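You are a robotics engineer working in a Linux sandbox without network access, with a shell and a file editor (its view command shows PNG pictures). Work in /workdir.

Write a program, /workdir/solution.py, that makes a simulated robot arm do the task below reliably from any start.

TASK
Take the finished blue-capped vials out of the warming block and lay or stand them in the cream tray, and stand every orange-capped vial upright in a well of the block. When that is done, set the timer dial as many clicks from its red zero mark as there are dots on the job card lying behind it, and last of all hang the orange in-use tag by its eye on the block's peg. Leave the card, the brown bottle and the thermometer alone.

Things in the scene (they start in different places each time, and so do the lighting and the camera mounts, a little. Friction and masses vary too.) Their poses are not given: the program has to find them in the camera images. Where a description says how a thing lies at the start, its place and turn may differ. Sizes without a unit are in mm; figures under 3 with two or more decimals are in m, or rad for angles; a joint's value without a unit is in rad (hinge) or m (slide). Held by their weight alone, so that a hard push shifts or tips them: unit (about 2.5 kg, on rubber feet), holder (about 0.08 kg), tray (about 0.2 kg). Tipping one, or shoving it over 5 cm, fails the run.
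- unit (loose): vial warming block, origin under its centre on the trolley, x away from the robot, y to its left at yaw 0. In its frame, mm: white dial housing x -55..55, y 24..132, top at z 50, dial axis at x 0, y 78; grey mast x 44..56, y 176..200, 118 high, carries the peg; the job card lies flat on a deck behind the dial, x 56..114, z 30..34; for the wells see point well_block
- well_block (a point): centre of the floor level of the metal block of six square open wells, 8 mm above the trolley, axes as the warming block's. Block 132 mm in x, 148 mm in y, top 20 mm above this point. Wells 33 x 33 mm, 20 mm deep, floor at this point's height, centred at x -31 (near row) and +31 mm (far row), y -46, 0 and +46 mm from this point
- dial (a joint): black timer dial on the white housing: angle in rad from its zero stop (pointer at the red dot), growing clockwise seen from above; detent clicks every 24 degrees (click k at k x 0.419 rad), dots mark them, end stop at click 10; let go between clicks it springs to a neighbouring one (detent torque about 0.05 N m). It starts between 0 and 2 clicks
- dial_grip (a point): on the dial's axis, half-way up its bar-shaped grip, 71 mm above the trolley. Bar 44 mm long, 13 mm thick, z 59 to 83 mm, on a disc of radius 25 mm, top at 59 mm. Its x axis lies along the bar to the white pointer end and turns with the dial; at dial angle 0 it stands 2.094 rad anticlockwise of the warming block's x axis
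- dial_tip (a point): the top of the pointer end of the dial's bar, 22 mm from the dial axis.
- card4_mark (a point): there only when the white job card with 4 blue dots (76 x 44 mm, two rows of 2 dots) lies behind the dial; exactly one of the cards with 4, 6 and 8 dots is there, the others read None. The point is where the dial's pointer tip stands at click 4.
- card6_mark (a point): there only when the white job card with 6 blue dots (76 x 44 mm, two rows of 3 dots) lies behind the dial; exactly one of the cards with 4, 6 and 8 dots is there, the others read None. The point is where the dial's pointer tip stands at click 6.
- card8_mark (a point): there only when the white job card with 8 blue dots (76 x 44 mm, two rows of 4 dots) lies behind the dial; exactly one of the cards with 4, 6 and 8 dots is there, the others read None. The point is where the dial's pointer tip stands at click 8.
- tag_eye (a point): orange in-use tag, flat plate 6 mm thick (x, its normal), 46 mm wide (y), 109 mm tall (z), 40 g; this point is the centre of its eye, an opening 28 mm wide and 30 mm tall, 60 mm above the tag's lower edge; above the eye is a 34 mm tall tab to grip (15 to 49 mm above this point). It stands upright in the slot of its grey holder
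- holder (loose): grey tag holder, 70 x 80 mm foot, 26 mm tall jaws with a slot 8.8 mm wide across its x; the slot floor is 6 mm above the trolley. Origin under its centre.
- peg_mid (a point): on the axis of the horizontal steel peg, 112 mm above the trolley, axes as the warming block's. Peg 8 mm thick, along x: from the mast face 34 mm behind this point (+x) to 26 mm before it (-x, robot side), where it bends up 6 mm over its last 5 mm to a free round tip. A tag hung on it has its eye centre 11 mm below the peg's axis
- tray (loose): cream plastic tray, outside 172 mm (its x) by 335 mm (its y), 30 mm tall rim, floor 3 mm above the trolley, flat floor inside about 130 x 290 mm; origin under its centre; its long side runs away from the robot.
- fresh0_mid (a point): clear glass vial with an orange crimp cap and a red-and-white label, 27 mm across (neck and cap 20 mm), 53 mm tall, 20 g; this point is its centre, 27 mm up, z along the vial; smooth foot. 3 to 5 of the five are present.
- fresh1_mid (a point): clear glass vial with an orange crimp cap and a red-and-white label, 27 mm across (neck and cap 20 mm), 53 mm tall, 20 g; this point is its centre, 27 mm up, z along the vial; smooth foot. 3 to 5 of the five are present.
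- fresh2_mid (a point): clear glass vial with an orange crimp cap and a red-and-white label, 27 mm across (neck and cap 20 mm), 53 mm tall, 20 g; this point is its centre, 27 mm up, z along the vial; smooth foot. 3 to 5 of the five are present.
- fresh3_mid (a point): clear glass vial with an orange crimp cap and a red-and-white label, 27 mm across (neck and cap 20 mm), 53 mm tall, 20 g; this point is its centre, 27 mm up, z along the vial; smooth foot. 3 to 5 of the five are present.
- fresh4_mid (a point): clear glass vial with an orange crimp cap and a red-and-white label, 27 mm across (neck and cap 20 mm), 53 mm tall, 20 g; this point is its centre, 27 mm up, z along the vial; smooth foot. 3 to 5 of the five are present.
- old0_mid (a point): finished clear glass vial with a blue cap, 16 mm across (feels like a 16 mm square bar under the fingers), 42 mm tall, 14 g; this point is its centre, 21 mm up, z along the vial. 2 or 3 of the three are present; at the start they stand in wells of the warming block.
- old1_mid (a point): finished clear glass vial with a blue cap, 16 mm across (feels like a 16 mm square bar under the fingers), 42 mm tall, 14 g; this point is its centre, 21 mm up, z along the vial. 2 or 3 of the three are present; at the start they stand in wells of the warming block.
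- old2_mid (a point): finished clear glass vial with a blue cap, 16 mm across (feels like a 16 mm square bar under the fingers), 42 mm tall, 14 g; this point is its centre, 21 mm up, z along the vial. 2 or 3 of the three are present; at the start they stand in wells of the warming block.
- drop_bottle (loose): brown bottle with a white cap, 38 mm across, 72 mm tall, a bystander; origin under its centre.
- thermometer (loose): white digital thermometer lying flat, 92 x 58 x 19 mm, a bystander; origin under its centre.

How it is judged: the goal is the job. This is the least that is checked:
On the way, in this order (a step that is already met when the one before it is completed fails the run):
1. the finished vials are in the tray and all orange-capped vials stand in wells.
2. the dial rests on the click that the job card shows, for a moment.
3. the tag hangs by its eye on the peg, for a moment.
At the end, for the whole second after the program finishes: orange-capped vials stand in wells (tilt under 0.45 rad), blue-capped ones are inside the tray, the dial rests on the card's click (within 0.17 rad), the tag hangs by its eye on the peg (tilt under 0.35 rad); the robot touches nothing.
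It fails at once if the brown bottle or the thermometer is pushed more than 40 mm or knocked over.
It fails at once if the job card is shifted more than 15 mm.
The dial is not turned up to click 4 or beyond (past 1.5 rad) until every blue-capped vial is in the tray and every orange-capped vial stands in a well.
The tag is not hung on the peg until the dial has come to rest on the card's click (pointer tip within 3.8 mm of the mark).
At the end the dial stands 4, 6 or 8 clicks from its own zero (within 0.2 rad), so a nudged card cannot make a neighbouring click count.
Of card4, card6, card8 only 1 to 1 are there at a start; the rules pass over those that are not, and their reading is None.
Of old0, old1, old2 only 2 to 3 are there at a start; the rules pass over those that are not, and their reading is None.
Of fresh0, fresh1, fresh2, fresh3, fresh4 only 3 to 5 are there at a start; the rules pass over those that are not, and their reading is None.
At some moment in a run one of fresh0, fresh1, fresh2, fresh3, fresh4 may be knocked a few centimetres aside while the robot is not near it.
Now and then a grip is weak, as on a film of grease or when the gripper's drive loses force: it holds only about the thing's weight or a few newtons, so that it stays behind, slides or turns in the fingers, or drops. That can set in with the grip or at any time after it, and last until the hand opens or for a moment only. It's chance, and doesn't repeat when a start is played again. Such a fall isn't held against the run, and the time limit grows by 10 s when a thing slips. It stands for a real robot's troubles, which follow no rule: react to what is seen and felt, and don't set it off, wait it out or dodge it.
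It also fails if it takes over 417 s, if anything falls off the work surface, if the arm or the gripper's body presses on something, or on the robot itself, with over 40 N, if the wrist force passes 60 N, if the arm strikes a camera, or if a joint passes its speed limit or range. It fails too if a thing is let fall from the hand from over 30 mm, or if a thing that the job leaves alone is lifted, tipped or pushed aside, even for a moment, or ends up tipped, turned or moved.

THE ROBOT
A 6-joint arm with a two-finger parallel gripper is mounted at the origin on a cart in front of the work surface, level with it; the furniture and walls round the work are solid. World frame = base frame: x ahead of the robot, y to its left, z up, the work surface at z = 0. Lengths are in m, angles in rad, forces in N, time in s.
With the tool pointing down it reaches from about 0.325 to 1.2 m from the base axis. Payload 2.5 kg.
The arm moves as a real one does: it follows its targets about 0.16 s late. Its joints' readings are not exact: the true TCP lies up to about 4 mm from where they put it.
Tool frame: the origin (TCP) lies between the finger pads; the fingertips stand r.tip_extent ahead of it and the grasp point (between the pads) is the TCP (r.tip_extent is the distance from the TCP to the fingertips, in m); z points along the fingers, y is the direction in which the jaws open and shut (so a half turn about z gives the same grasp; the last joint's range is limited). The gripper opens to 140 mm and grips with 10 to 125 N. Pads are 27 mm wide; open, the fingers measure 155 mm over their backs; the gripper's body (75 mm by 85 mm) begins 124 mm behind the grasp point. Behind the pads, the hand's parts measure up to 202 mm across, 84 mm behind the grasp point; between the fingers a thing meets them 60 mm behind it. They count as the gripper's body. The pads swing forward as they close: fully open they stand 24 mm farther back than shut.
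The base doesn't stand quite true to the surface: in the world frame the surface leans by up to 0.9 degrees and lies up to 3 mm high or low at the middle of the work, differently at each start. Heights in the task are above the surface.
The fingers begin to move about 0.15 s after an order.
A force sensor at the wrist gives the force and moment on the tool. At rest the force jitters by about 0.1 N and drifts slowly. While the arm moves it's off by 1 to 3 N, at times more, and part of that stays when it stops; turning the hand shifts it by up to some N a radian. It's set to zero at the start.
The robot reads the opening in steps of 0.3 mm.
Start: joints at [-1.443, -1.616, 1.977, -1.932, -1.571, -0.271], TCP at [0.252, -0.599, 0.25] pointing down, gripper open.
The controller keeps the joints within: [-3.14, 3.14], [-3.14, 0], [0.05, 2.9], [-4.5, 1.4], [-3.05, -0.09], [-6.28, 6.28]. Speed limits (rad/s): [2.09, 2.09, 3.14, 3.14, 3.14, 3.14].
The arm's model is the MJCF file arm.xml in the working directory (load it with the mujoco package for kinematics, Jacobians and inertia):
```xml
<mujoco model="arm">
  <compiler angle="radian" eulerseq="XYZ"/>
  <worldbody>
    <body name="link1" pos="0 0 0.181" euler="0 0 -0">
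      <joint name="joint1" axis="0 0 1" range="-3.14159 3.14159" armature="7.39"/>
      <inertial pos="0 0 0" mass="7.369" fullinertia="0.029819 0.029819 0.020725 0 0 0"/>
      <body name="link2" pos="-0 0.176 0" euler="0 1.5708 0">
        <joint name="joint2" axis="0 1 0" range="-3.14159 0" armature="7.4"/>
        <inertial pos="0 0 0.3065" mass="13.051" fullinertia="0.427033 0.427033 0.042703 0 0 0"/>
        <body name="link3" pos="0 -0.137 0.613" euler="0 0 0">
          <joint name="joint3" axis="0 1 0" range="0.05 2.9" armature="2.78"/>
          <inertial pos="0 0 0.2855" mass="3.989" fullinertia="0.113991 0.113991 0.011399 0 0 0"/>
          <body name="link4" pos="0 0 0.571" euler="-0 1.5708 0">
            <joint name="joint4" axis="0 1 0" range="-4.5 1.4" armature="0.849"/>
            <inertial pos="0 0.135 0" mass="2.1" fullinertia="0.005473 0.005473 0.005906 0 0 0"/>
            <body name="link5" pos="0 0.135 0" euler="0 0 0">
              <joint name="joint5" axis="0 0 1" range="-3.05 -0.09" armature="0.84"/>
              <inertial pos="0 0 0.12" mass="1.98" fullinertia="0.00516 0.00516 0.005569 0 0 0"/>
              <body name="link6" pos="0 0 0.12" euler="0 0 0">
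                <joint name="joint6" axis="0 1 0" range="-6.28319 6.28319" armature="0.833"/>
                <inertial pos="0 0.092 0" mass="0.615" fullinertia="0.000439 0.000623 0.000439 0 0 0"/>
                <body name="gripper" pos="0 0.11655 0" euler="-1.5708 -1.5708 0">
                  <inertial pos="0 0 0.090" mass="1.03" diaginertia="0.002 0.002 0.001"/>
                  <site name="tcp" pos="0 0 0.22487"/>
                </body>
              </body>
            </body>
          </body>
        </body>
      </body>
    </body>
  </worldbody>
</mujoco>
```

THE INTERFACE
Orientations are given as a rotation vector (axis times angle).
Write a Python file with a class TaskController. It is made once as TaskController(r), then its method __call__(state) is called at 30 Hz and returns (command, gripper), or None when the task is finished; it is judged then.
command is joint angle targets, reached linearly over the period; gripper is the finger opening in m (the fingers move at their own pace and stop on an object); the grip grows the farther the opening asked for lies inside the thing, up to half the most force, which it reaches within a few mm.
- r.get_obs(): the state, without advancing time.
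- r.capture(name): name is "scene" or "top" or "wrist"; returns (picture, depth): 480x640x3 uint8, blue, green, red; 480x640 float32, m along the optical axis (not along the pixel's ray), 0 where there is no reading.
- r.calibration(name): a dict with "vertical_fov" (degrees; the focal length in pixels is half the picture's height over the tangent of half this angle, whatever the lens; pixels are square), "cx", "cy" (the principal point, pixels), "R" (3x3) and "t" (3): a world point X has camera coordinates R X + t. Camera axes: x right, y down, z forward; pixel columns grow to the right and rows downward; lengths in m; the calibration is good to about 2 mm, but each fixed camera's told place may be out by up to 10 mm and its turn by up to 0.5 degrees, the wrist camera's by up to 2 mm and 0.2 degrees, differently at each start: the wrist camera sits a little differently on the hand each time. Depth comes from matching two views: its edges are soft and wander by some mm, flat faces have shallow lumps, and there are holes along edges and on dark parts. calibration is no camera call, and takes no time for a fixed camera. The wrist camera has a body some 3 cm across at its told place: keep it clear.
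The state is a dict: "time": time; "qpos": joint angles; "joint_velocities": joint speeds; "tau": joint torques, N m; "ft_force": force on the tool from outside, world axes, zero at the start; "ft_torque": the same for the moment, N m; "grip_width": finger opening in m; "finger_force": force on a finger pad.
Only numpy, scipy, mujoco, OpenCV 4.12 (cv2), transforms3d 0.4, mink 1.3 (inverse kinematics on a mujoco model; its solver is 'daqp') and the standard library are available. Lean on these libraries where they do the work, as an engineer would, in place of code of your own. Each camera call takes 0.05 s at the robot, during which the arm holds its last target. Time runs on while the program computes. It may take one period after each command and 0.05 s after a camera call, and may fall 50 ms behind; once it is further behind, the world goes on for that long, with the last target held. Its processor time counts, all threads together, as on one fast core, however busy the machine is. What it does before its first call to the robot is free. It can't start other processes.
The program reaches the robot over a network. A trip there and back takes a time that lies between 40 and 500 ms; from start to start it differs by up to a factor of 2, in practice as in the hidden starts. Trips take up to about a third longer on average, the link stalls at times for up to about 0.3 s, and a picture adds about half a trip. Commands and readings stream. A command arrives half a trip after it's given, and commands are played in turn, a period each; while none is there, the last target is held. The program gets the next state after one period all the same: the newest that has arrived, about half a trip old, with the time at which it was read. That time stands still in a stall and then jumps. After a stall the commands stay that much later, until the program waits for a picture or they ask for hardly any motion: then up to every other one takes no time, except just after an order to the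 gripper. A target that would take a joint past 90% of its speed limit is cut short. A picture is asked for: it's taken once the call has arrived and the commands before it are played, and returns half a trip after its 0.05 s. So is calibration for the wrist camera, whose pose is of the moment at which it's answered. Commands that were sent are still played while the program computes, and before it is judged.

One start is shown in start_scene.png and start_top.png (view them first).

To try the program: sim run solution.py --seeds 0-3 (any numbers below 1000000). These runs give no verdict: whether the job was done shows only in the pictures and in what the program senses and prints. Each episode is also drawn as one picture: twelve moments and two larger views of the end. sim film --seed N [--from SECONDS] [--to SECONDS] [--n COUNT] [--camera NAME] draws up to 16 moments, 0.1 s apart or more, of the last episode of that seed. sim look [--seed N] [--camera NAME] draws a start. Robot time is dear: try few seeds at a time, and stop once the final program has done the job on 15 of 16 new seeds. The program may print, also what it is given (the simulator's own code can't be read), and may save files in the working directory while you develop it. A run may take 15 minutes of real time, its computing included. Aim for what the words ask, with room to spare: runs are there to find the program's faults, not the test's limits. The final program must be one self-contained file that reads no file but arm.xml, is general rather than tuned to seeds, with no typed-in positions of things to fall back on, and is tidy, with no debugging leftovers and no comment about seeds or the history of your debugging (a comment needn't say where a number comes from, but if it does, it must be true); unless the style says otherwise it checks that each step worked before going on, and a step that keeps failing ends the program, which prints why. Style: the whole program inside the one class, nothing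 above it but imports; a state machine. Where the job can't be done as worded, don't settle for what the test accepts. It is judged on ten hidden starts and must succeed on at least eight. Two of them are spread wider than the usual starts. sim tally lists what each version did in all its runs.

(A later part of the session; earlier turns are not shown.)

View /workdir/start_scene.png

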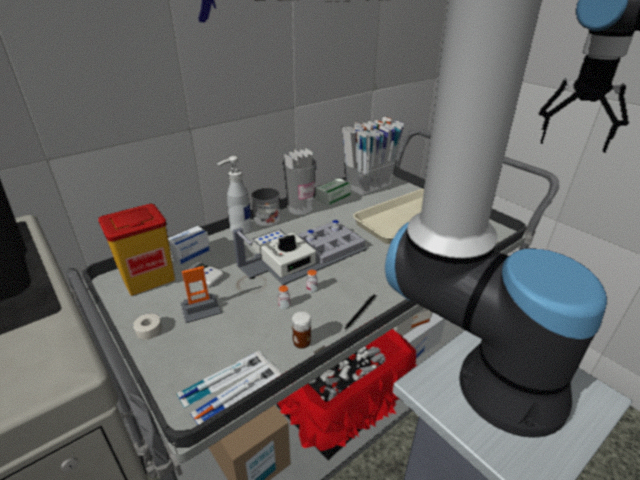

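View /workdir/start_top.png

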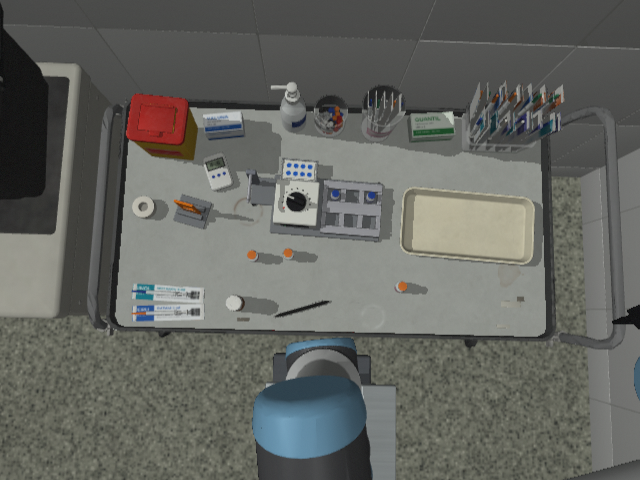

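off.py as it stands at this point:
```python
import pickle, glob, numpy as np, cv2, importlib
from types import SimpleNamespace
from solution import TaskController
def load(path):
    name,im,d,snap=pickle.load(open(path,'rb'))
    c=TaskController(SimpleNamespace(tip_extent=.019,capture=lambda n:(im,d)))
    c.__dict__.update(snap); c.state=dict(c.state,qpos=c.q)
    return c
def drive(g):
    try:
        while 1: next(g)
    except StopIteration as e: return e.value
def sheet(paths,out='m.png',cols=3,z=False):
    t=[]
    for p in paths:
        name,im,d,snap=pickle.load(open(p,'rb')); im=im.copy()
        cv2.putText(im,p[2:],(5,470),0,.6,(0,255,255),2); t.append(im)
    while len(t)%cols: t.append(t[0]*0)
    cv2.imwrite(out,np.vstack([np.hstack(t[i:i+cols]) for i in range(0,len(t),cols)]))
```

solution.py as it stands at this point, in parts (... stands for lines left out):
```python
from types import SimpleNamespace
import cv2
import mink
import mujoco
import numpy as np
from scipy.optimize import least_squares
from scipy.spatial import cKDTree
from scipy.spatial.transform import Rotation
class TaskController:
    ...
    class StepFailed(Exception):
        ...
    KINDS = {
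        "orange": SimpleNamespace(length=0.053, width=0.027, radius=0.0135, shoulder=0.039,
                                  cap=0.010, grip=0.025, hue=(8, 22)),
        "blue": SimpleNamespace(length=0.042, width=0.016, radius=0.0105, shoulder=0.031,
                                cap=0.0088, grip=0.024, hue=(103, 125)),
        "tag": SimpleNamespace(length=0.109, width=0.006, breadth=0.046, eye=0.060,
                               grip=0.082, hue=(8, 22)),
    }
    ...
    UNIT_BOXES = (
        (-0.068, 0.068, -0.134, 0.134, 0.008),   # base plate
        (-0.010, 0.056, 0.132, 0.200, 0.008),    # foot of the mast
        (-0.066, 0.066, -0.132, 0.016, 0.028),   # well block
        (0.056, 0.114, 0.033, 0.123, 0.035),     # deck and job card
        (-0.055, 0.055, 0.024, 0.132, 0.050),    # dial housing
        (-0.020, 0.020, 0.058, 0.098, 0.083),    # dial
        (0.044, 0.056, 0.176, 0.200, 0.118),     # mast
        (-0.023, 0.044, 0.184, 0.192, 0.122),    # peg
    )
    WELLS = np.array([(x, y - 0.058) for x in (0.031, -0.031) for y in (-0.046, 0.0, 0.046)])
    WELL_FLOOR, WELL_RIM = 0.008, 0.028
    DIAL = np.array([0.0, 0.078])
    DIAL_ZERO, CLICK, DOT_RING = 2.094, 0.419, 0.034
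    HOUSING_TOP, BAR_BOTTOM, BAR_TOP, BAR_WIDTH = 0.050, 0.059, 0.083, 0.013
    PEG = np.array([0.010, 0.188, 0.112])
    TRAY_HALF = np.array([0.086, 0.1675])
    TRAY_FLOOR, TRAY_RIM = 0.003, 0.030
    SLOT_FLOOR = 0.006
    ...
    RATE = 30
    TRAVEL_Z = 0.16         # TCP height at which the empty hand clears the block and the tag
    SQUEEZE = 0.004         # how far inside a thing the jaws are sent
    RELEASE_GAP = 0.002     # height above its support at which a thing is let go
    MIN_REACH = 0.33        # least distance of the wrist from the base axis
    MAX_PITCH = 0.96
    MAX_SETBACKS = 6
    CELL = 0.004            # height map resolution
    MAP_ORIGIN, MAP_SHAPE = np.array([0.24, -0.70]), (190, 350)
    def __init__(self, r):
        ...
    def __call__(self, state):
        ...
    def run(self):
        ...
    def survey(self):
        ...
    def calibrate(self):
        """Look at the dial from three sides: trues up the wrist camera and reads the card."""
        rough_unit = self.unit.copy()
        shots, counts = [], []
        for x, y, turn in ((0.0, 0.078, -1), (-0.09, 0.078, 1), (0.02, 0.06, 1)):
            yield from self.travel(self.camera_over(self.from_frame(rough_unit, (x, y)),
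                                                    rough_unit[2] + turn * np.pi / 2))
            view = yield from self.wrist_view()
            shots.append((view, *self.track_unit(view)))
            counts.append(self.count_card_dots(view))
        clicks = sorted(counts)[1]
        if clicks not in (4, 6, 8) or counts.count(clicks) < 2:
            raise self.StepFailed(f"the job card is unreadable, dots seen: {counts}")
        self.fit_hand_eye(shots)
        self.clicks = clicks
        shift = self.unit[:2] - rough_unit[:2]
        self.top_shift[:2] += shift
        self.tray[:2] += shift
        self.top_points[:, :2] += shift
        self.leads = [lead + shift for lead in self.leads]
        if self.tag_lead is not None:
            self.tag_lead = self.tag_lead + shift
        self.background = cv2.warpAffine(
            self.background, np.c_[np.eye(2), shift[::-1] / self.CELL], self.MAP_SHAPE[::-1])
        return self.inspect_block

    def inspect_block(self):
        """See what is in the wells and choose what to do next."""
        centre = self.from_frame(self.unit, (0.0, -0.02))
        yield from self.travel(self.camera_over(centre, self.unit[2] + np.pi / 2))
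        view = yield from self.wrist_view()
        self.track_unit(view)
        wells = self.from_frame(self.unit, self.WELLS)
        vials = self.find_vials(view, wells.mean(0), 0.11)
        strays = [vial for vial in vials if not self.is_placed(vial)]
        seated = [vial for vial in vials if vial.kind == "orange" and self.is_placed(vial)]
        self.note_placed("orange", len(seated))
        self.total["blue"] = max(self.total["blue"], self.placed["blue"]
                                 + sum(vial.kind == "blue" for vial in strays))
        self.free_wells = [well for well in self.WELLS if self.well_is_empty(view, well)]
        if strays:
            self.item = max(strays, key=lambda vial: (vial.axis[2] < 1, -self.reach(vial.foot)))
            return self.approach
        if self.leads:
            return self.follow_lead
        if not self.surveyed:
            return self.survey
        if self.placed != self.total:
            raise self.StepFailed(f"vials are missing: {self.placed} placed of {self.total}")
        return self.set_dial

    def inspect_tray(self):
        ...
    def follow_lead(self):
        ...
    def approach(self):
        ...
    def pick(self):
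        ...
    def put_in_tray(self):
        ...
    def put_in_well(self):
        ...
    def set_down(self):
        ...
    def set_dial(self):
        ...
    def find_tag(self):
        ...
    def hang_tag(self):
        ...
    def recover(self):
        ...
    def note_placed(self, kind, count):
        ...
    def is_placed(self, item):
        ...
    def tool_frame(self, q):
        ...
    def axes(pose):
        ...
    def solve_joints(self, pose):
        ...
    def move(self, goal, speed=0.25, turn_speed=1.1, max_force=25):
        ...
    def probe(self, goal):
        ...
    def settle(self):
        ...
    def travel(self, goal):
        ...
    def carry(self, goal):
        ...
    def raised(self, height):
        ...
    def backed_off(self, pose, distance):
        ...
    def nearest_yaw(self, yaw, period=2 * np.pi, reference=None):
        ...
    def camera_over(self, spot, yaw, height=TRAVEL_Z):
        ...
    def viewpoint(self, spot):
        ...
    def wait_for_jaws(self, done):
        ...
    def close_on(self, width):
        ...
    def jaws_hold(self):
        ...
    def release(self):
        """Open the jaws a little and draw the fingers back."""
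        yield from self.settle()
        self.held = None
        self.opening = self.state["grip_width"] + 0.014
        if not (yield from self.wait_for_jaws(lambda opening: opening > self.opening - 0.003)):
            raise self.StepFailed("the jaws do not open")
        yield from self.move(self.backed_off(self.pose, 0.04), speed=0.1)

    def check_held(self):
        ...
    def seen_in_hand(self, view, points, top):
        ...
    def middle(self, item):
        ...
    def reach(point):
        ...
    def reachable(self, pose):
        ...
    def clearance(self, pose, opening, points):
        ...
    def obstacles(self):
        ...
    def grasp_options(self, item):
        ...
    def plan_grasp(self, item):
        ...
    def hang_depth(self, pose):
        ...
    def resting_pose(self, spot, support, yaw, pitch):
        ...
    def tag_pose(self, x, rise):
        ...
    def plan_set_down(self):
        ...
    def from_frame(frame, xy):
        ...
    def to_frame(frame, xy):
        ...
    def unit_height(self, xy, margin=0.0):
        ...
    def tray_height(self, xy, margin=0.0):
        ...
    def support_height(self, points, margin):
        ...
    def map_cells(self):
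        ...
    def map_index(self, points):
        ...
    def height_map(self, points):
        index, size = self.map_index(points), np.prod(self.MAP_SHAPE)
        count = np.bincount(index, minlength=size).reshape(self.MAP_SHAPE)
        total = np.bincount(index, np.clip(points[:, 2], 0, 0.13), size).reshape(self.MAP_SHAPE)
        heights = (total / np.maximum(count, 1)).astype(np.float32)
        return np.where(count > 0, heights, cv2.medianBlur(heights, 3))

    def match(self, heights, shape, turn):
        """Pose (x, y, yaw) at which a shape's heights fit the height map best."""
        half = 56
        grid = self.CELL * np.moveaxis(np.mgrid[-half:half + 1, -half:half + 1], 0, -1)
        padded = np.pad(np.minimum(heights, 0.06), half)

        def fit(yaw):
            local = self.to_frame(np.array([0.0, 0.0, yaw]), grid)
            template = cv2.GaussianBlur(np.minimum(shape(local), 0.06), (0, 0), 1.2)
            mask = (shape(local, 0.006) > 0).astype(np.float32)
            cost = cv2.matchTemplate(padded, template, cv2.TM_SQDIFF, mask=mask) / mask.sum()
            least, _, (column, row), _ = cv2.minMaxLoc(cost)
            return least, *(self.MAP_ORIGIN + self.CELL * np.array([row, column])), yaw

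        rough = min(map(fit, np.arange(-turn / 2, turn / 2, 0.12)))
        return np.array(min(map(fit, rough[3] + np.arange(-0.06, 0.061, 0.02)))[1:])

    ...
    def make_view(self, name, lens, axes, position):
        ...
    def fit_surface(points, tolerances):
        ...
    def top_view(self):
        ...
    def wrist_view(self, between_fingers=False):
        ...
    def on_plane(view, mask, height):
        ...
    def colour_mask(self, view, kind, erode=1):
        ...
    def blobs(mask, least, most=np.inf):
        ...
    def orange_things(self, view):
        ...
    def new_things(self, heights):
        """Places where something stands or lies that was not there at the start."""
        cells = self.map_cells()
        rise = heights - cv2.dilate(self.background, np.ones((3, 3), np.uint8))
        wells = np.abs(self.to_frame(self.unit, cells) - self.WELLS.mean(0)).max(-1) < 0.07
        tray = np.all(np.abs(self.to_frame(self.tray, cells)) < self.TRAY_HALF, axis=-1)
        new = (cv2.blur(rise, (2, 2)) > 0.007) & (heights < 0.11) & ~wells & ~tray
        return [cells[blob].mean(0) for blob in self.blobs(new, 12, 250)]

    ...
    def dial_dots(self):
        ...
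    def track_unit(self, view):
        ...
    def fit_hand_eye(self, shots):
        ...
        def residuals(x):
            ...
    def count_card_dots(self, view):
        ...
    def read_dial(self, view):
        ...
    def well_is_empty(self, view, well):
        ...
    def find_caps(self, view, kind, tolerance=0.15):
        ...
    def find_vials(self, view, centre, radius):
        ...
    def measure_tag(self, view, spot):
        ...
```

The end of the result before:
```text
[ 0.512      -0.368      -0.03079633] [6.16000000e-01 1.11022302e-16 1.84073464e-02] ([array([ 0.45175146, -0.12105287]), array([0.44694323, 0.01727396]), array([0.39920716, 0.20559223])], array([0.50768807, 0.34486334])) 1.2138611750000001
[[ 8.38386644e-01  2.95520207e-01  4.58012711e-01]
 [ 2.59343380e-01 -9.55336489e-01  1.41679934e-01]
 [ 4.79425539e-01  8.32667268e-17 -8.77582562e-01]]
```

```bash
cd /workdir; cat solution.py devtail.py > dev.py; sim run dev.py --seeds 0
```

```text
seed 0: ran (70.13 s, 1.06 s of it while the program computed)
  peaks (forces smoothed over 0.04 s; joint_speed as a share of its limit): {'wrist_N': 2.78, 'joint_speed': 0.67}
  printed:
    0 survey 4826 unit [0.616  0.     0.0184] tray [ 0.512 -0.368 -0.031] leads [[0.452, -0.121], [0.447, 0.017], [0.399, 0.206]] tag [0.50768807 0.34486334] None {'orange': 3, 'blue': 0} {'orange': 0, 'blue': 0}
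    0 calibrate 4826 unit [0.6068 0.0045 0.0247] tray [ 0.503 -0.363 -0.031] leads [[0.443, -0.117], [0.438, 0.022], [0.39, 0.21]] tag [0.49849772 0.3494016 ] 8 {'orange': 3, 'blue': 0} {'orange': 0, 'blue': 0}
    13 s, inspect_block: the dial's dots are not in sight
    13 recover
    14 survey 4826 unit [0.6068 0.0045 0.0247] tray [ 0.503 -0.363 -0.031] leads [[0.443, -0.117], [0.438, 0.022], [0.39, 0.21], [0.243, -0.06], [0.242, 0.136], [0.294, -0.647], [0.349, -0.652], [0.51, 0.379], [0.552, 0.577], [0.623, 0.2], [0.69, -0.669], [0.676, 0.204], [0.791, 0.51], [0.764, -0.248], [0.783, -0.555], [0.851, -0.151], [0.842, 0.45], [0.857, 0.12], [0.846, 0.152], [0.866, 0.022]] tag [0.49853644 0.34946407] 8 {'orange': 3, 'blue': 0} {'orange': 0, 'blue': 0}
    24 s, inspect_block: the dial's dots are not in sight
    24 recover
    25 survey 4826 unit [0.6068 0.0045 0.0247] tray [ 0.503 -0.363 -0.031] leads [[0.443, -0.117], [0.438, 0.022], [0.39, 0.21], [0.242, -0.078], [0.242, 0.125], [0.466, -0.665], [0.509, 0.368], [0.594, -0.658], [0.718, -0.663], [0.741, -0.666], [0.793, -0.54], [0.81, 0.38], [0.847, 0.091], [0.841, 0.499], [0.848, 0.14]] tag [0.49889197 0.35003761] 8 {'orange': 3, 'blue': 0} {'orange': 0, 'blue': 0}
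    34 s, inspect_block: the dial's dots are not in sight
    34 recover
    36 survey 4826 unit [0.6068 0.0045 0.0247] tray [ 0.503 -0.363 -0.031] leads [[0.443, -0.117], [0.438, 0.022], [0.39, 0.21], [0.511, 0.382], [0.561, -0.666], [0.621, 0.199], [0.678, 0.202], [0.716, -0.662], [0.798, 0.526], [0.842, -0.547], [0.857, -0.063]] tag [0.49935095 0.35073904] 8 {'orange': 3, 'blue': 0} {'orange': 0, 'blue': 0}
    45 s, inspect_block: the dial's dots are not in sight
    45 recover
    46 survey 4826 unit [0.6068 0.0045 0.0247] tray [ 0.503 -0.363 -0.031] leads [[0.443, -0.117], [0.438, 0.022], [0.39, 0.21], [0.243, -0.063], [0.242, 0.136], [0.51, 0.376], [0.619, 0.202], [0.687, -0.692], [0.686, -0.655], [0.707, -0.666], [0.758, -0.201], [0.772, 0.498], [0.857, 0.098], [0.874, 0.124]] tag [0.49847585 0.34941786] 8 {'orange': 3, 'blue': 0} {'orange': 0, 'blue': 0}
    55 s, inspect_block: the dial's dots are not in sight
    55 recover
    56 survey 4826 unit [0.6068 0.0045 0.0247] tray [ 0.503 -0.363 -0.031] leads [[0.443, -0.117], [0.438, 0.022], [0.319, 0.221], [0.244, -0.652], [0.242, -0.086], [0.242, 0.132], [0.267, -0.641], [0.342, -0.66], [0.509, 0.38], [0.644, -0.668], [0.764, -0.266], [0.802, -0.554], [0.815, 0.381], [0.857, 0.127], [0.855, 0.502], [0.861, -0.068]] tag [0.49919333 0.35057553] 8 {'orange': 3, 'blue': 0} {'orange': 0, 'blue': 0}
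    65 s, inspect_block: the dial's dots are not in sight
    69 s, recover: the jaws do not open
    Giving up, as recover keeps failing: the jaws do not open
seed 0 drawn, picture: /workdir/pics/film_3_0.png
1 run
```

```bash
cd /workdir; python -c "
from off import *
sheet(sorted(glob.glob('d/4826/*.pkl'))[1:5],cols=2)"
```

View /workdir/m.png

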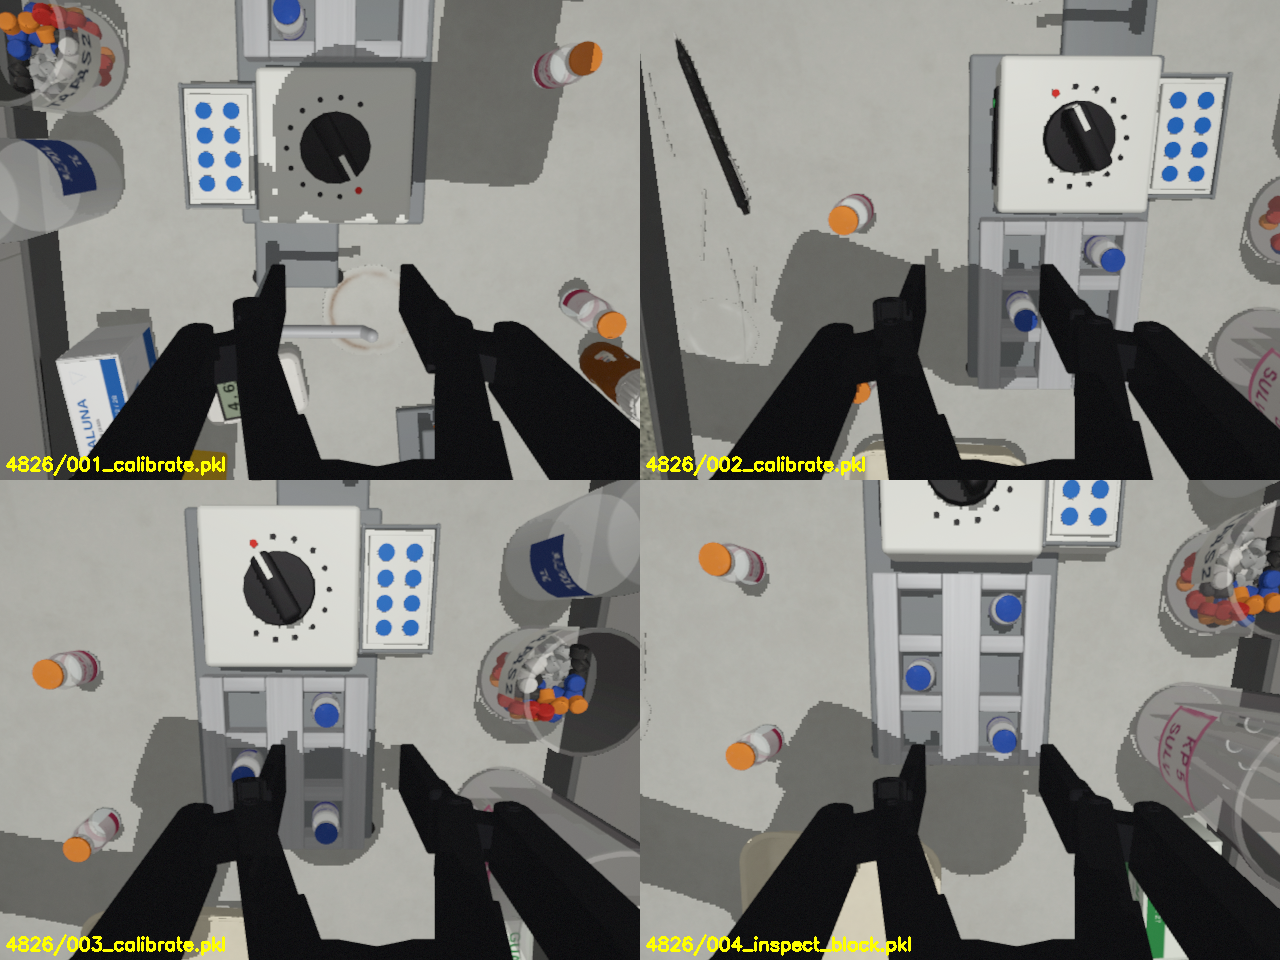

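```bash
cd /workdir; python - <<'E'
s=open('solution.py').read()
def rep(a,b):
    global s
    assert s.count(a)==1,a
    s=s.replace(a,b)
rep("((0.0, 0.078, -1), (-0.09, 0.078, 1), (0.02, 0.06, 1))","((-0.09, 0.078, -1), (0.0, 0.078, -1), (-0.01, 0.078, 1), (0.0, 0.0, 0))")
rep("clicks = sorted(counts)[1]","clicks = max(counts, key=counts.count)")
rep("""        yield from self.travel(self.camera_over(centre, self.unit[2] + np.pi / 2))""","""        yield from self.travel(self.camera_over(centre, self.unit[2]))""")
rep("self.from_frame(self.unit, (0.0, -0.02))","self.from_frame(self.unit, (0.0, -0.04))")
rep("self.opening = self.state[\"grip_width\"] + 0.014","self.opening = min(self.state[\"grip_width\"] + 0.014, 0.09)")
rep("""        new = (cv2.blur(rise, (2, 2)) > 0.007) & (heights < 0.11) & ~wells & ~tray
""","""        clutter = (self.background > 0.03) & (self.unit_height(self.to_frame(self.unit, cells), 0.02) == 0)
        clutter |= self.background < -0.02
        clutter = cv2.dilate(clutter.astype(np.uint8), np.ones((7, 7), np.uint8)) > 0
        new = (cv2.blur(rise, (2, 2)) > 0.007) & (heights < 0.09) & ~wells & ~tray & ~clutter
""")
rep("np.clip(points[:, 2], 0, 0.13)","np.clip(points[:, 2], -0.05, 0.13)")
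rep("""        heights = (total / np.maximum(count, 1)).astype(np.float32)
""","""        heights = np.where(count > 0, total / np.maximum(count, 1), -0.05).astype(np.float32)
""")
rep("np.pad(np.minimum(heights, 0.06), half)","np.pad(np.clip(heights, 0.0, 0.06), half)")
rep("self.MAP_SHAPE[::-1])","self.MAP_SHAPE[::-1],\n            borderValue=-0.05)")
open('solution.py','w').write(s)
E
python - <<'E'
from off import *
fs=sorted(glob.glob('d/4826/*survey.pkl'))
c=load(fs[0]); v=c.top_view(); bg=c.height_map(v.points[v.valid]); out=[]
for f in fs[1:]:
    c=load(f); sh=c.top_shift[:2]
    c.background=cv2.warpAffine(bg,np.c_[np.eye(2),sh[::-1]/c.CELL],c.MAP_SHAPE[::-1],borderValue=-.05)
    v=c.top_view(); h=c.height_map(v.points[v.valid]); print(np.round(c.new_things(h),3).tolist())
z=lambda h,lo,hi: cv2.applyColorMap(np.clip((h-lo)/(hi-lo)*255,0,255).astype('u1'),cv2.COLORMAP_TURBO)[::-1,::-1]
cv2.imwrite('m.png',cv2.resize(np.vstack([z(h,-.02,.08),z(h-c.background,-.02,.02)]),None,fx=3,fy=3,interpolation=0))
E
```

View /workdir/m.png

```text
[]
[]
[]
[]
[[0.321, 0.225]]
```

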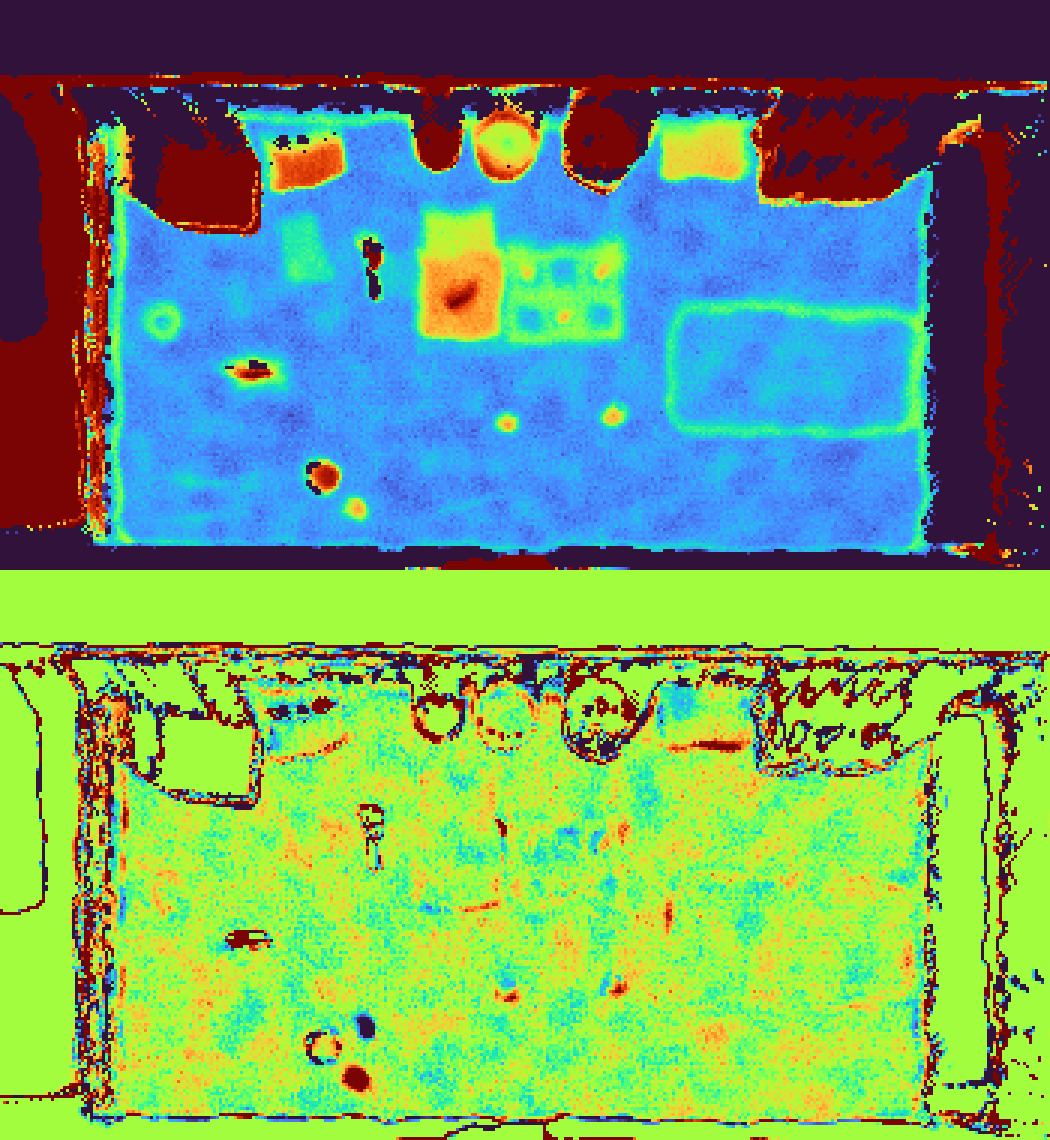

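```bash
cd /workdir; cat solution.py devtail.py > dev.py; sim run dev.py --seeds 0
```

```text
seed 0: ran (208.21 s, 0.72 s of it while the program computed)
  peaks (forces smoothed over 0.04 s; joint_speed as a share of its limit): {'wrist_N': 6.17, 'joint_speed': 0.66}
  printed:
    0 survey 4826 unit [0.616  0.     0.0184] tray [ 0.512 -0.368 -0.031] leads [[0.452, -0.121], [0.447, 0.017], [0.399, 0.206]] tag [0.50768807 0.34486334] None {'orange': 3, 'blue': 0} {'orange': 0, 'blue': 0}
    0 calibrate 4826 unit [0.6071 0.0047 0.0291] tray [ 0.503 -0.363 -0.031] leads [[0.443, -0.116], [0.438, 0.022], [0.39, 0.21]] tag [0.49875465 0.34956166] 8 {'orange': 3, 'blue': 0} {'orange': 0, 'blue': 0}
    16 blk [607.3   5.1  28.3] [0, 0] free 3 lvl 4.0
    19 grasp blue [ 0.578 -0.056  0.055  1.599  0.   ] room 16.2
    shift [-0.2  0.3  0.4]
    shift [ 0.2  0.  -0.1]
    34 blk [607.4   5.2  30.5] [0, 1] free 4 lvl 4.0
    38 grasp blue [ 0.64  -0.005  0.055  1.601  0.   ] room 17.9
    shift [-0.4  0.3  0.4]
    shift [ 0.1  0.  -0. ]
    54 blk [607.4   5.2  29.8] [0, 2] free 5 lvl 4.0
    58 grasp blue [ 0.644 -0.101  0.055 -1.541  0.   ] room 16.6
    shift [1.6 0.1 0.5]
    shift [ 0.1  0.1 -0. ]
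    74 blk [607.5   5.2  30.4] [0, 3] free 6 lvl 4.0
    79 grasp orange [ 0.448 -0.118  0.044  1.601  0.   ] room 43.7
    83 s, pick: the jaws stopped at 24 mm, not at 27 mm
    83 recover
    88 survey 4826 unit [0.6075 0.0052 0.0304] tray [ 0.503 -0.363 -0.031] leads [[0.444, -0.116], [0.438, 0.022], [0.32, 0.221], [0.548, -0.19]] tag None 8 {'orange': 3, 'blue': 3} {'orange': 0, 'blue': 3}
    93 blk [607.3   5.2  28.1] [0, 3] free 6 lvl 4.0
    100 grasp orange [ 0.449 -0.119  0.044  1.599  0.   ] room 44.3
    105 s, pick: the jaws stopped at 24 mm, not at 27 mm
    105 recover
    110 survey 4826 unit [0.6073 0.0052 0.0281] tray [ 0.503 -0.363 -0.031] leads [[0.445, -0.117], [0.438, 0.022], [0.32, 0.221]] tag [0.49958104 0.3509754 ] 8 {'orange': 3, 'blue': 3} {'orange': 0, 'blue': 3}
    114 blk [607.4   5.1  29.8] [0, 3] free 6 lvl 4.0
    120 grasp orange [ 0.449 -0.119  0.044  1.601  0.   ] room 43.7
    125 s, pick: the jaws stopped at 24 mm, not at 27 mm
    125 recover
    130 survey 4826 unit [0.6074 0.0051 0.0298] tray [ 0.503 -0.363 -0.031] leads [[0.445, -0.117], [0.438, 0.022], [0.32, 0.221]] tag [0.49955949 0.35081072] 8 {'orange': 3, 'blue': 3} {'orange': 0, 'blue': 3}
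    134 blk [607.3   5.2  27.5] [0, 3] free 6 lvl 4.0
    140 grasp orange [ 0.45  -0.119  0.044  1.598  0.   ] room 43.3
    145 s, pick: the jaws stopped at 24 mm, not at 27 mm
    145 recover
    150 survey 4826 unit [0.6073 0.0052 0.0275] tray [ 0.503 -0.363 -0.031] leads [[0.447, -0.117], [0.438, 0.022], [0.32, 0.221]] tag [0.49847976 0.3491983 ] 8 {'orange': 3, 'blue': 3} {'orange': 0, 'blue': 3}
    154 blk [607.4   5.2  29.9] [0, 3] free 6 lvl 4.0
    160 grasp orange [ 0.451 -0.119  0.044  1.601  0.   ] room 42.7
    165 s, pick: the jaws stopped at 24 mm, not at 27 mm
    165 recover
    169 survey 4826 unit [0.6074 0.0052 0.0299] tray [ 0.503 -0.363 -0.031] leads [[0.447, -0.117], [0.438, 0.022], [0.32, 0.221], [0.549, 0.046]] tag [0.49922158 0.35031493] 8 {'orange': 3, 'blue': 3} {'orange': 0, 'blue': 3}
    174 blk [607.3   5.2  28. ] [0, 3] free 6 lvl 4.0
    182 grasp orange [ 0.452 -0.119  0.044  1.599  0.   ] room 41.7
    186 s, pick: the jaws stopped at 24 mm, not at 27 mm
    186 recover
    192 survey 4826 unit [0.6073 0.0052 0.028 ] tray [ 0.503 -0.363 -0.031] leads [[0.448, -0.117], [0.438, 0.022], [0.32, 0.221]] tag [0.49895164 0.34995975] 8 {'orange': 3, 'blue': 3} {'orange': 0, 'blue': 3}
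    196 blk [607.4   5.2  29.5] [0, 3] free 6 lvl 4.0
    202 grasp orange [ 0.453 -0.119  0.044  1.6    0.   ] room 40.6
    207 s, pick: the jaws stopped at 24 mm, not at 27 mm
    Giving up, as pick keeps failing: the jaws stopped at 24 mm, not at 27 mm
seed 0 drawn, picture: /workdir/pics/film_4_0.png
1 run
```

```bash
cd /workdir; cat > tr.py <<'E'
import pickle,sys
tr=pickle.load(open(f'd/{sys.argv[1]}/trace.pk','rb')); a,b=float(sys.argv[2]),float(sys.argv[3]); k=int(sys.argv[4]) if len(sys.argv)>4 else 3
for r in [r for r in tr if a<=r[0]<=b][::k]: print('%.2f %s p %.4f %.4f %.4f %.2f %.2f  open %.4f w %.4f ff %.1f F %.1f %.1f %.1f %d'%r)
E
python tr.py 4826 21 25; python tr.py 4826 82 84.5; python -c "
from off import *
fs=sorted(glob.glob('d/4826/*.pkl')); sheet(fs[5:11])
c=load([f for f in fs if 'survey' in f][1]); v=c.top_view()
for b in c.blobs(c.colour_mask(v,'orange'),10): print(len(b[0]),np.mean(b,1),np.percentile(v.points[b][v.valid[b]][:,2],[50,100]) if v.valid[b].any() else None,np.median(v.hsv[b],0))
"
```

View /workdir/m.png

```text
21.02 pick p 0.5784 -0.0558 0.1466 1.60 0.00  open 0.0380 w 0.0381 ff 0.0 F -3.2 -6.0 -0.1 0
21.16 pick p 0.5784 -0.0558 0.1255 1.60 0.00  open 0.0380 w 0.0381 ff 0.0 F -2.0 -6.5 0.3 0
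21.26 pick p 0.5784 -0.0558 0.1093 1.60 0.00  open 0.0380 w 0.0381 ff 0.0 F -1.8 -6.6 0.3 0
21.35 pick p 0.5784 -0.0558 0.1055 1.60 0.00  open 0.0380 w 0.0381 ff 0.0 F -2.5 -6.6 0.7 0
21.43 pick p 0.5784 -0.0558 0.1048 1.60 0.00  open 0.0380 w 0.0381 ff 0.0 F -2.4 -6.0 1.6 0
21.49 pick p 0.5784 -0.0558 0.1008 1.60 0.00  open 0.0380 w 0.0381 ff 0.0 F -3.5 -6.7 1.2 0
21.62 pick p 0.5784 -0.0558 0.0929 1.60 0.00  open 0.0380 w 0.0381 ff 0.0 F -1.8 -6.1 -0.3 0
21.75 pick p 0.5784 -0.0558 0.0824 1.60 0.00  open 0.0380 w 0.0381 ff 0.0 F -2.7 -5.4 -1.2 0
21.85 pick p 0.5784 -0.0558 0.0714 1.60 0.00  open 0.0380 w 0.0381 ff 0.0 F -1.8 -6.6 0.6 0
21.95 pick p 0.5784 -0.0558 0.0624 1.60 0.00  open 0.0380 w 0.0381 ff 0.0 F -2.4 -6.1 0.8 0
22.03 pick p 0.5784 -0.0558 0.0571 1.60 0.00  open 0.0380 w 0.0381 ff 0.0 F -3.0 -6.3 1.2 0
22.09 pick p 0.5784 -0.0558 0.0555 1.60 0.00  open 0.0380 w 0.0381 ff 0.0 F -2.5 -7.1 1.1 0
22.15 pick p 0.5784 -0.0558 0.0555 1.60 0.00  open 0.0380 w 0.0381 ff 0.0 F -2.5 -6.5 -0.3 0
22.34 pick p 0.5784 -0.0558 0.0555 1.60 0.00  open 0.0380 w 0.0381 ff 0.0 F -2.6 -6.0 -0.5 0
22.43 pick p 0.5784 -0.0558 0.0555 1.60 0.00  open 0.0380 w 0.0381 ff 0.0 F -2.7 -5.9 -0.7 0
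22.54 pick p 0.5784 -0.0558 0.0555 1.60 0.00  open 0.0380 w 0.0381 ff 0.0 F -2.7 -6.3 -0.2 0
22.64 pick p 0.5784 -0.0558 0.0555 1.60 0.00  open 0.0380 w 0.0381 ff 0.0 F -3.1 -6.8 0.1 0
22.76 pick p 0.5784 -0.0558 0.0555 1.60 0.00  open 0.0380 w 0.0381 ff 0.0 F -2.7 -6.5 0.2 0
22.86 pick p 0.5784 -0.0558 0.0555 1.60 0.00  open 0.0380 w 0.0381 ff 0.0 F -2.3 -6.3 0.0 0
22.96 pick p 0.5784 -0.0558 0.0555 1.60 0.00  open 0.0120 w 0.0381 ff 0.0 F -2.7 -6.3 0.1 0
23.06 pick p 0.5784 -0.0558 0.0555 1.60 0.00  open 0.0120 w 0.0381 ff 0.0 F -2.6 -6.5 0.2 0
23.15 pick p 0.5784 -0.0558 0.0555 1.60 0.00  open 0.0120 w 0.0381 ff 0.0 F -2.5 -6.4 0.1 0
23.23 pick p 0.5784 -0.0558 0.0555 1.60 0.00  open 0.0120 w 0.0381 ff 0.0 F -2.6 -6.3 0.2 0
23.34 pick p 0.5784 -0.0558 0.0555 1.60 0.00  open 0.0120 w 0.0357 ff 0.0 F -2.5 -6.5 0.1 0
23.42 pick p 0.5784 -0.0558 0.0555 1.60 0.00  open 0.0120 w 0.0179 ff 0.2 F -2.7 -6.4 0.4 0
23.56 pick p 0.5784 -0.0558 0.0555 1.60 0.00  open 0.0120 w 0.0138 ff 45.7 F -3.0 -6.3 3.8 0
23.63 pick p 0.5784 -0.0558 0.0555 1.60 0.00  open 0.0120 w 0.0138 ff 45.7 F -3.0 -6.3 3.8 1
23.75 pick p 0.5784 -0.0558 0.0578 1.60 0.00  open 0.0120 w 0.0138 ff 45.7 F -3.1 -6.2 3.7 1
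23.84 pick p 0.5784 -0.0558 0.0649 1.60 0.00  open 0.0120 w 0.0138 ff 45.7 F -3.0 -6.3 3.8 1
23.96 pick p 0.5784 -0.0558 0.0755 1.60 0.00  open 0.0120 w 0.0138 ff 45.7 F -2.9 -6.2 3.7 1
24.02 pick p 0.5784 -0.0558 0.0861 1.60 0.00  open 0.0120 w 0.0138 ff 45.7 F -2.9 -6.2 3.5 1
24.06 pick p 0.5784 -0.0558 0.0932 1.60 0.00  open 0.0120 w 0.0138 ff 45.6 F -2.6 -6.4 2.3 1
24.06 pick p 0.5784 -0.0558 0.0954 1.60 0.00  open 0.0120 w 0.0138 ff 45.6 F -2.6 -6.4 2.3 1
24.36 pick p 0.5784 -0.0558 0.0955 1.60 0.00  open 0.0120 w 0.0138 ff 45.5 F -3.3 -6.5 0.9 1
24.44 pick p 0.5784 -0.0558 0.0955 1.60 0.00  open 0.0120 w 0.0138 ff 45.5 F -3.1 -7.0 0.4 1
24.56 pick p 0.5784 -0.0558 0.0955 1.60 0.00  open 0.0120 w 0.0138 ff 45.5 F -2.8 -6.4 -0.3 1
24.65 pick p 0.5784 -0.0558 0.0955 1.60 0.00  open 0.0120 w 0.0138 ff 45.5 F -3.3 -6.3 -0.3 1
24.73 pick p 0.5784 -0.0558 0.0955 1.60 0.00  open 0.0120 w 0.0138 ff 45.5 F -4.0 -6.4 0.3 1
24.82 pick p 0.5784 -0.0558 0.0955 1.60 0.00  open 0.0120 w 0.0138 ff 45.5 F -2.8 -6.4 -0.5 1
24.96 pick p 0.5784 -0.0558 0.0955 1.60 0.00  open 0.0120 w 0.0138 ff 45.5 F -2.7 -6.3 -0.2 1
82.04 pick p 0.4478 -0.1184 0.0441 1.60 0.00  open 0.0490 w 0.0489 ff 0.0 F -2.3 -7.2 -0.7 0
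82.12 pick p 0.4478 -0.1184 0.0441 1.60 0.00  open 0.0490 w 0.0489 ff 0.0 F -3.1 -7.6 -0.7 0
82.22 pick p 0.4478 -0.1184 0.0441 1.60 0.00  open 0.0490 w 0.0489 ff 0.0 F -2.8 -5.9 -0.8 0
82.31 pick p 0.4478 -0.1184 0.0441 1.60 0.00  open 0.0490 w 0.0489 ff 0.0 F -2.5 -6.1 -0.2 0
82.41 pick p 0.4478 -0.1184 0.0441 1.60 0.00  open 0.0490 w 0.0489 ff 0.0 F -3.4 -6.5 -0.6 0
82.53 pick p 0.4478 -0.1184 0.0441 1.60 0.00  open 0.0490 w 0.0489 ff 0.0 F -2.8 -7.0 0.1 0
82.62 pick p 0.4478 -0.1184 0.0441 1.60 0.00  open 0.0490 w 0.0489 ff 0.0 F -2.5 -6.6 0.2 0
82.73 pick p 0.4478 -0.1184 0.0441 1.60 0.00  open 0.0230 w 0.0489 ff 0.0 F -2.6 -6.6 0.4 0
82.83 pick p 0.4478 -0.1184 0.0441 1.60 0.00  open 0.0230 w 0.0489 ff 0.0 F -2.5 -6.6 0.3 0
82.93 pick p 0.4478 -0.1184 0.0441 1.60 0.00  open 0.0230 w 0.0489 ff 0.0 F -2.6 -6.6 0.3 0
83.04 pick p 0.4478 -0.1184 0.0441 1.60 0.00  open 0.0230 w 0.0489 ff 0.0 F -2.5 -6.7 0.4 0
83.13 pick p 0.4478 -0.1184 0.0441 1.60 0.00  open 0.0230 w 0.0489 ff 0.0 F -2.5 -6.6 0.4 0
83.24 pick p 0.4478 -0.1184 0.0441 1.60 0.00  open 0.0230 w 0.0266 ff 6.0 F -1.4 -6.5 2.9 0
83.30 pick p 0.4478 -0.1184 0.0441 1.60 0.00  open 0.0230 w 0.0243 ff 33.3 F -3.6 -5.7 5.9 0
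83.44 recover p 0.4478 -0.1184 0.0441 1.60 0.00  open 0.0230 w 0.0243 ff 33.5 F -3.6 -5.7 5.7 0
83.54 recover p 0.4478 -0.1184 0.0441 1.60 0.00  open 0.0230 w 0.0243 ff 33.5 F -3.5 -5.7 5.7 0
83.64 recover p 0.4478 -0.1184 0.0441 1.60 0.00  open 0.0230 w 0.0243 ff 33.5 F -3.5 -5.7 5.7 0
83.72 recover p 0.4478 -0.1184 0.0441 1.60 0.00  open 0.0230 w 0.0243 ff 33.5 F -3.5 -5.7 5.7 0
83.81 recover p 0.4478 -0.1184 0.0441 1.60 0.00  open 0.0230 w 0.0243 ff 33.5 F -3.6 -5.8 5.7 0
83.94 recover p 0.4478 -0.1184 0.0441 1.60 0.00  open 0.0230 w 0.0243 ff 33.5 F -3.5 -5.7 5.8 0
84.02 recover p 0.4478 -0.1184 0.0441 1.60 0.00  open 0.0230 w 0.0243 ff 33.5 F -3.5 -5.8 5.7 0
84.14 recover p 0.4478 -0.1184 0.0441 1.60 0.00  open 0.0230 w 0.0243 ff 33.5 F -3.5 -5.8 5.7 0
84.22 recover p 0.4478 -0.1184 0.0441 1.60 0.00  open 0.0230 w 0.0243 ff 33.5 F -3.5 -5.7 5.7 0
84.33 recover p 0.4478 -0.1184 0.0441 1.60 0.00  open 0.0230 w 0.0243 ff 33.5 F -3.5 -5.7 5.7 0
84.41 recover p 0.4478 -0.1184 0.0441 1.60 0.00  open 0.0230 w 0.0243 ff 33.5 F -3.4 -5.8 5.7 0
30 [ 89.13333333 525.63333333] [0.19155563 0.21218888] [ 12.  188.5 104. ]
28 [ 91.07142857 508.21428571] [0.17360535 0.19651647] [ 12. 185.  99.]
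47 [ 94.80851064 570.65957447] [0.17797804 0.20349874] [ 10. 149. 101.]
12 [ 95.83333333 531.91666667] [0.17985345 0.19493242] [ 10.  171.5  80.5]
23 [ 97.2173913  552.52173913] [0.18037198 0.20412418] [ 10. 149.  99.]
10 [ 98.1 405.4] [0.16954672 0.17287922] [ 12.  171.  100.5]
58 [110.36206897 346.44827586] [0.03589902 0.04428784] [ 12.  195.  149.5]
910 [144.99010989 186.76813187] [0.10340125 0.17079853] [ 22. 192.  90.]
32 [122.8125 183.5625] [0.15605483 0.16457723] [ 15.  189.5  96.5]
162 [234.37037037 201.4691358 ] [0.07541397 0.09595659] [ 13. 206. 109.]
57 [258.80701754 399.63157895] [0.03988675 0.04916508] [ 12. 194. 190.]
56 [261.39285714 341.39285714] [0.04295844 0.05110447] [ 12. 193. 193.]
59 [311.69491525 256.76271186] [0.04692463 0.05833558] [ 12. 194. 200.]
19 [316.73684211 153.68421053] [0.00377981 0.00920126] [ 12. 182. 181.]
```

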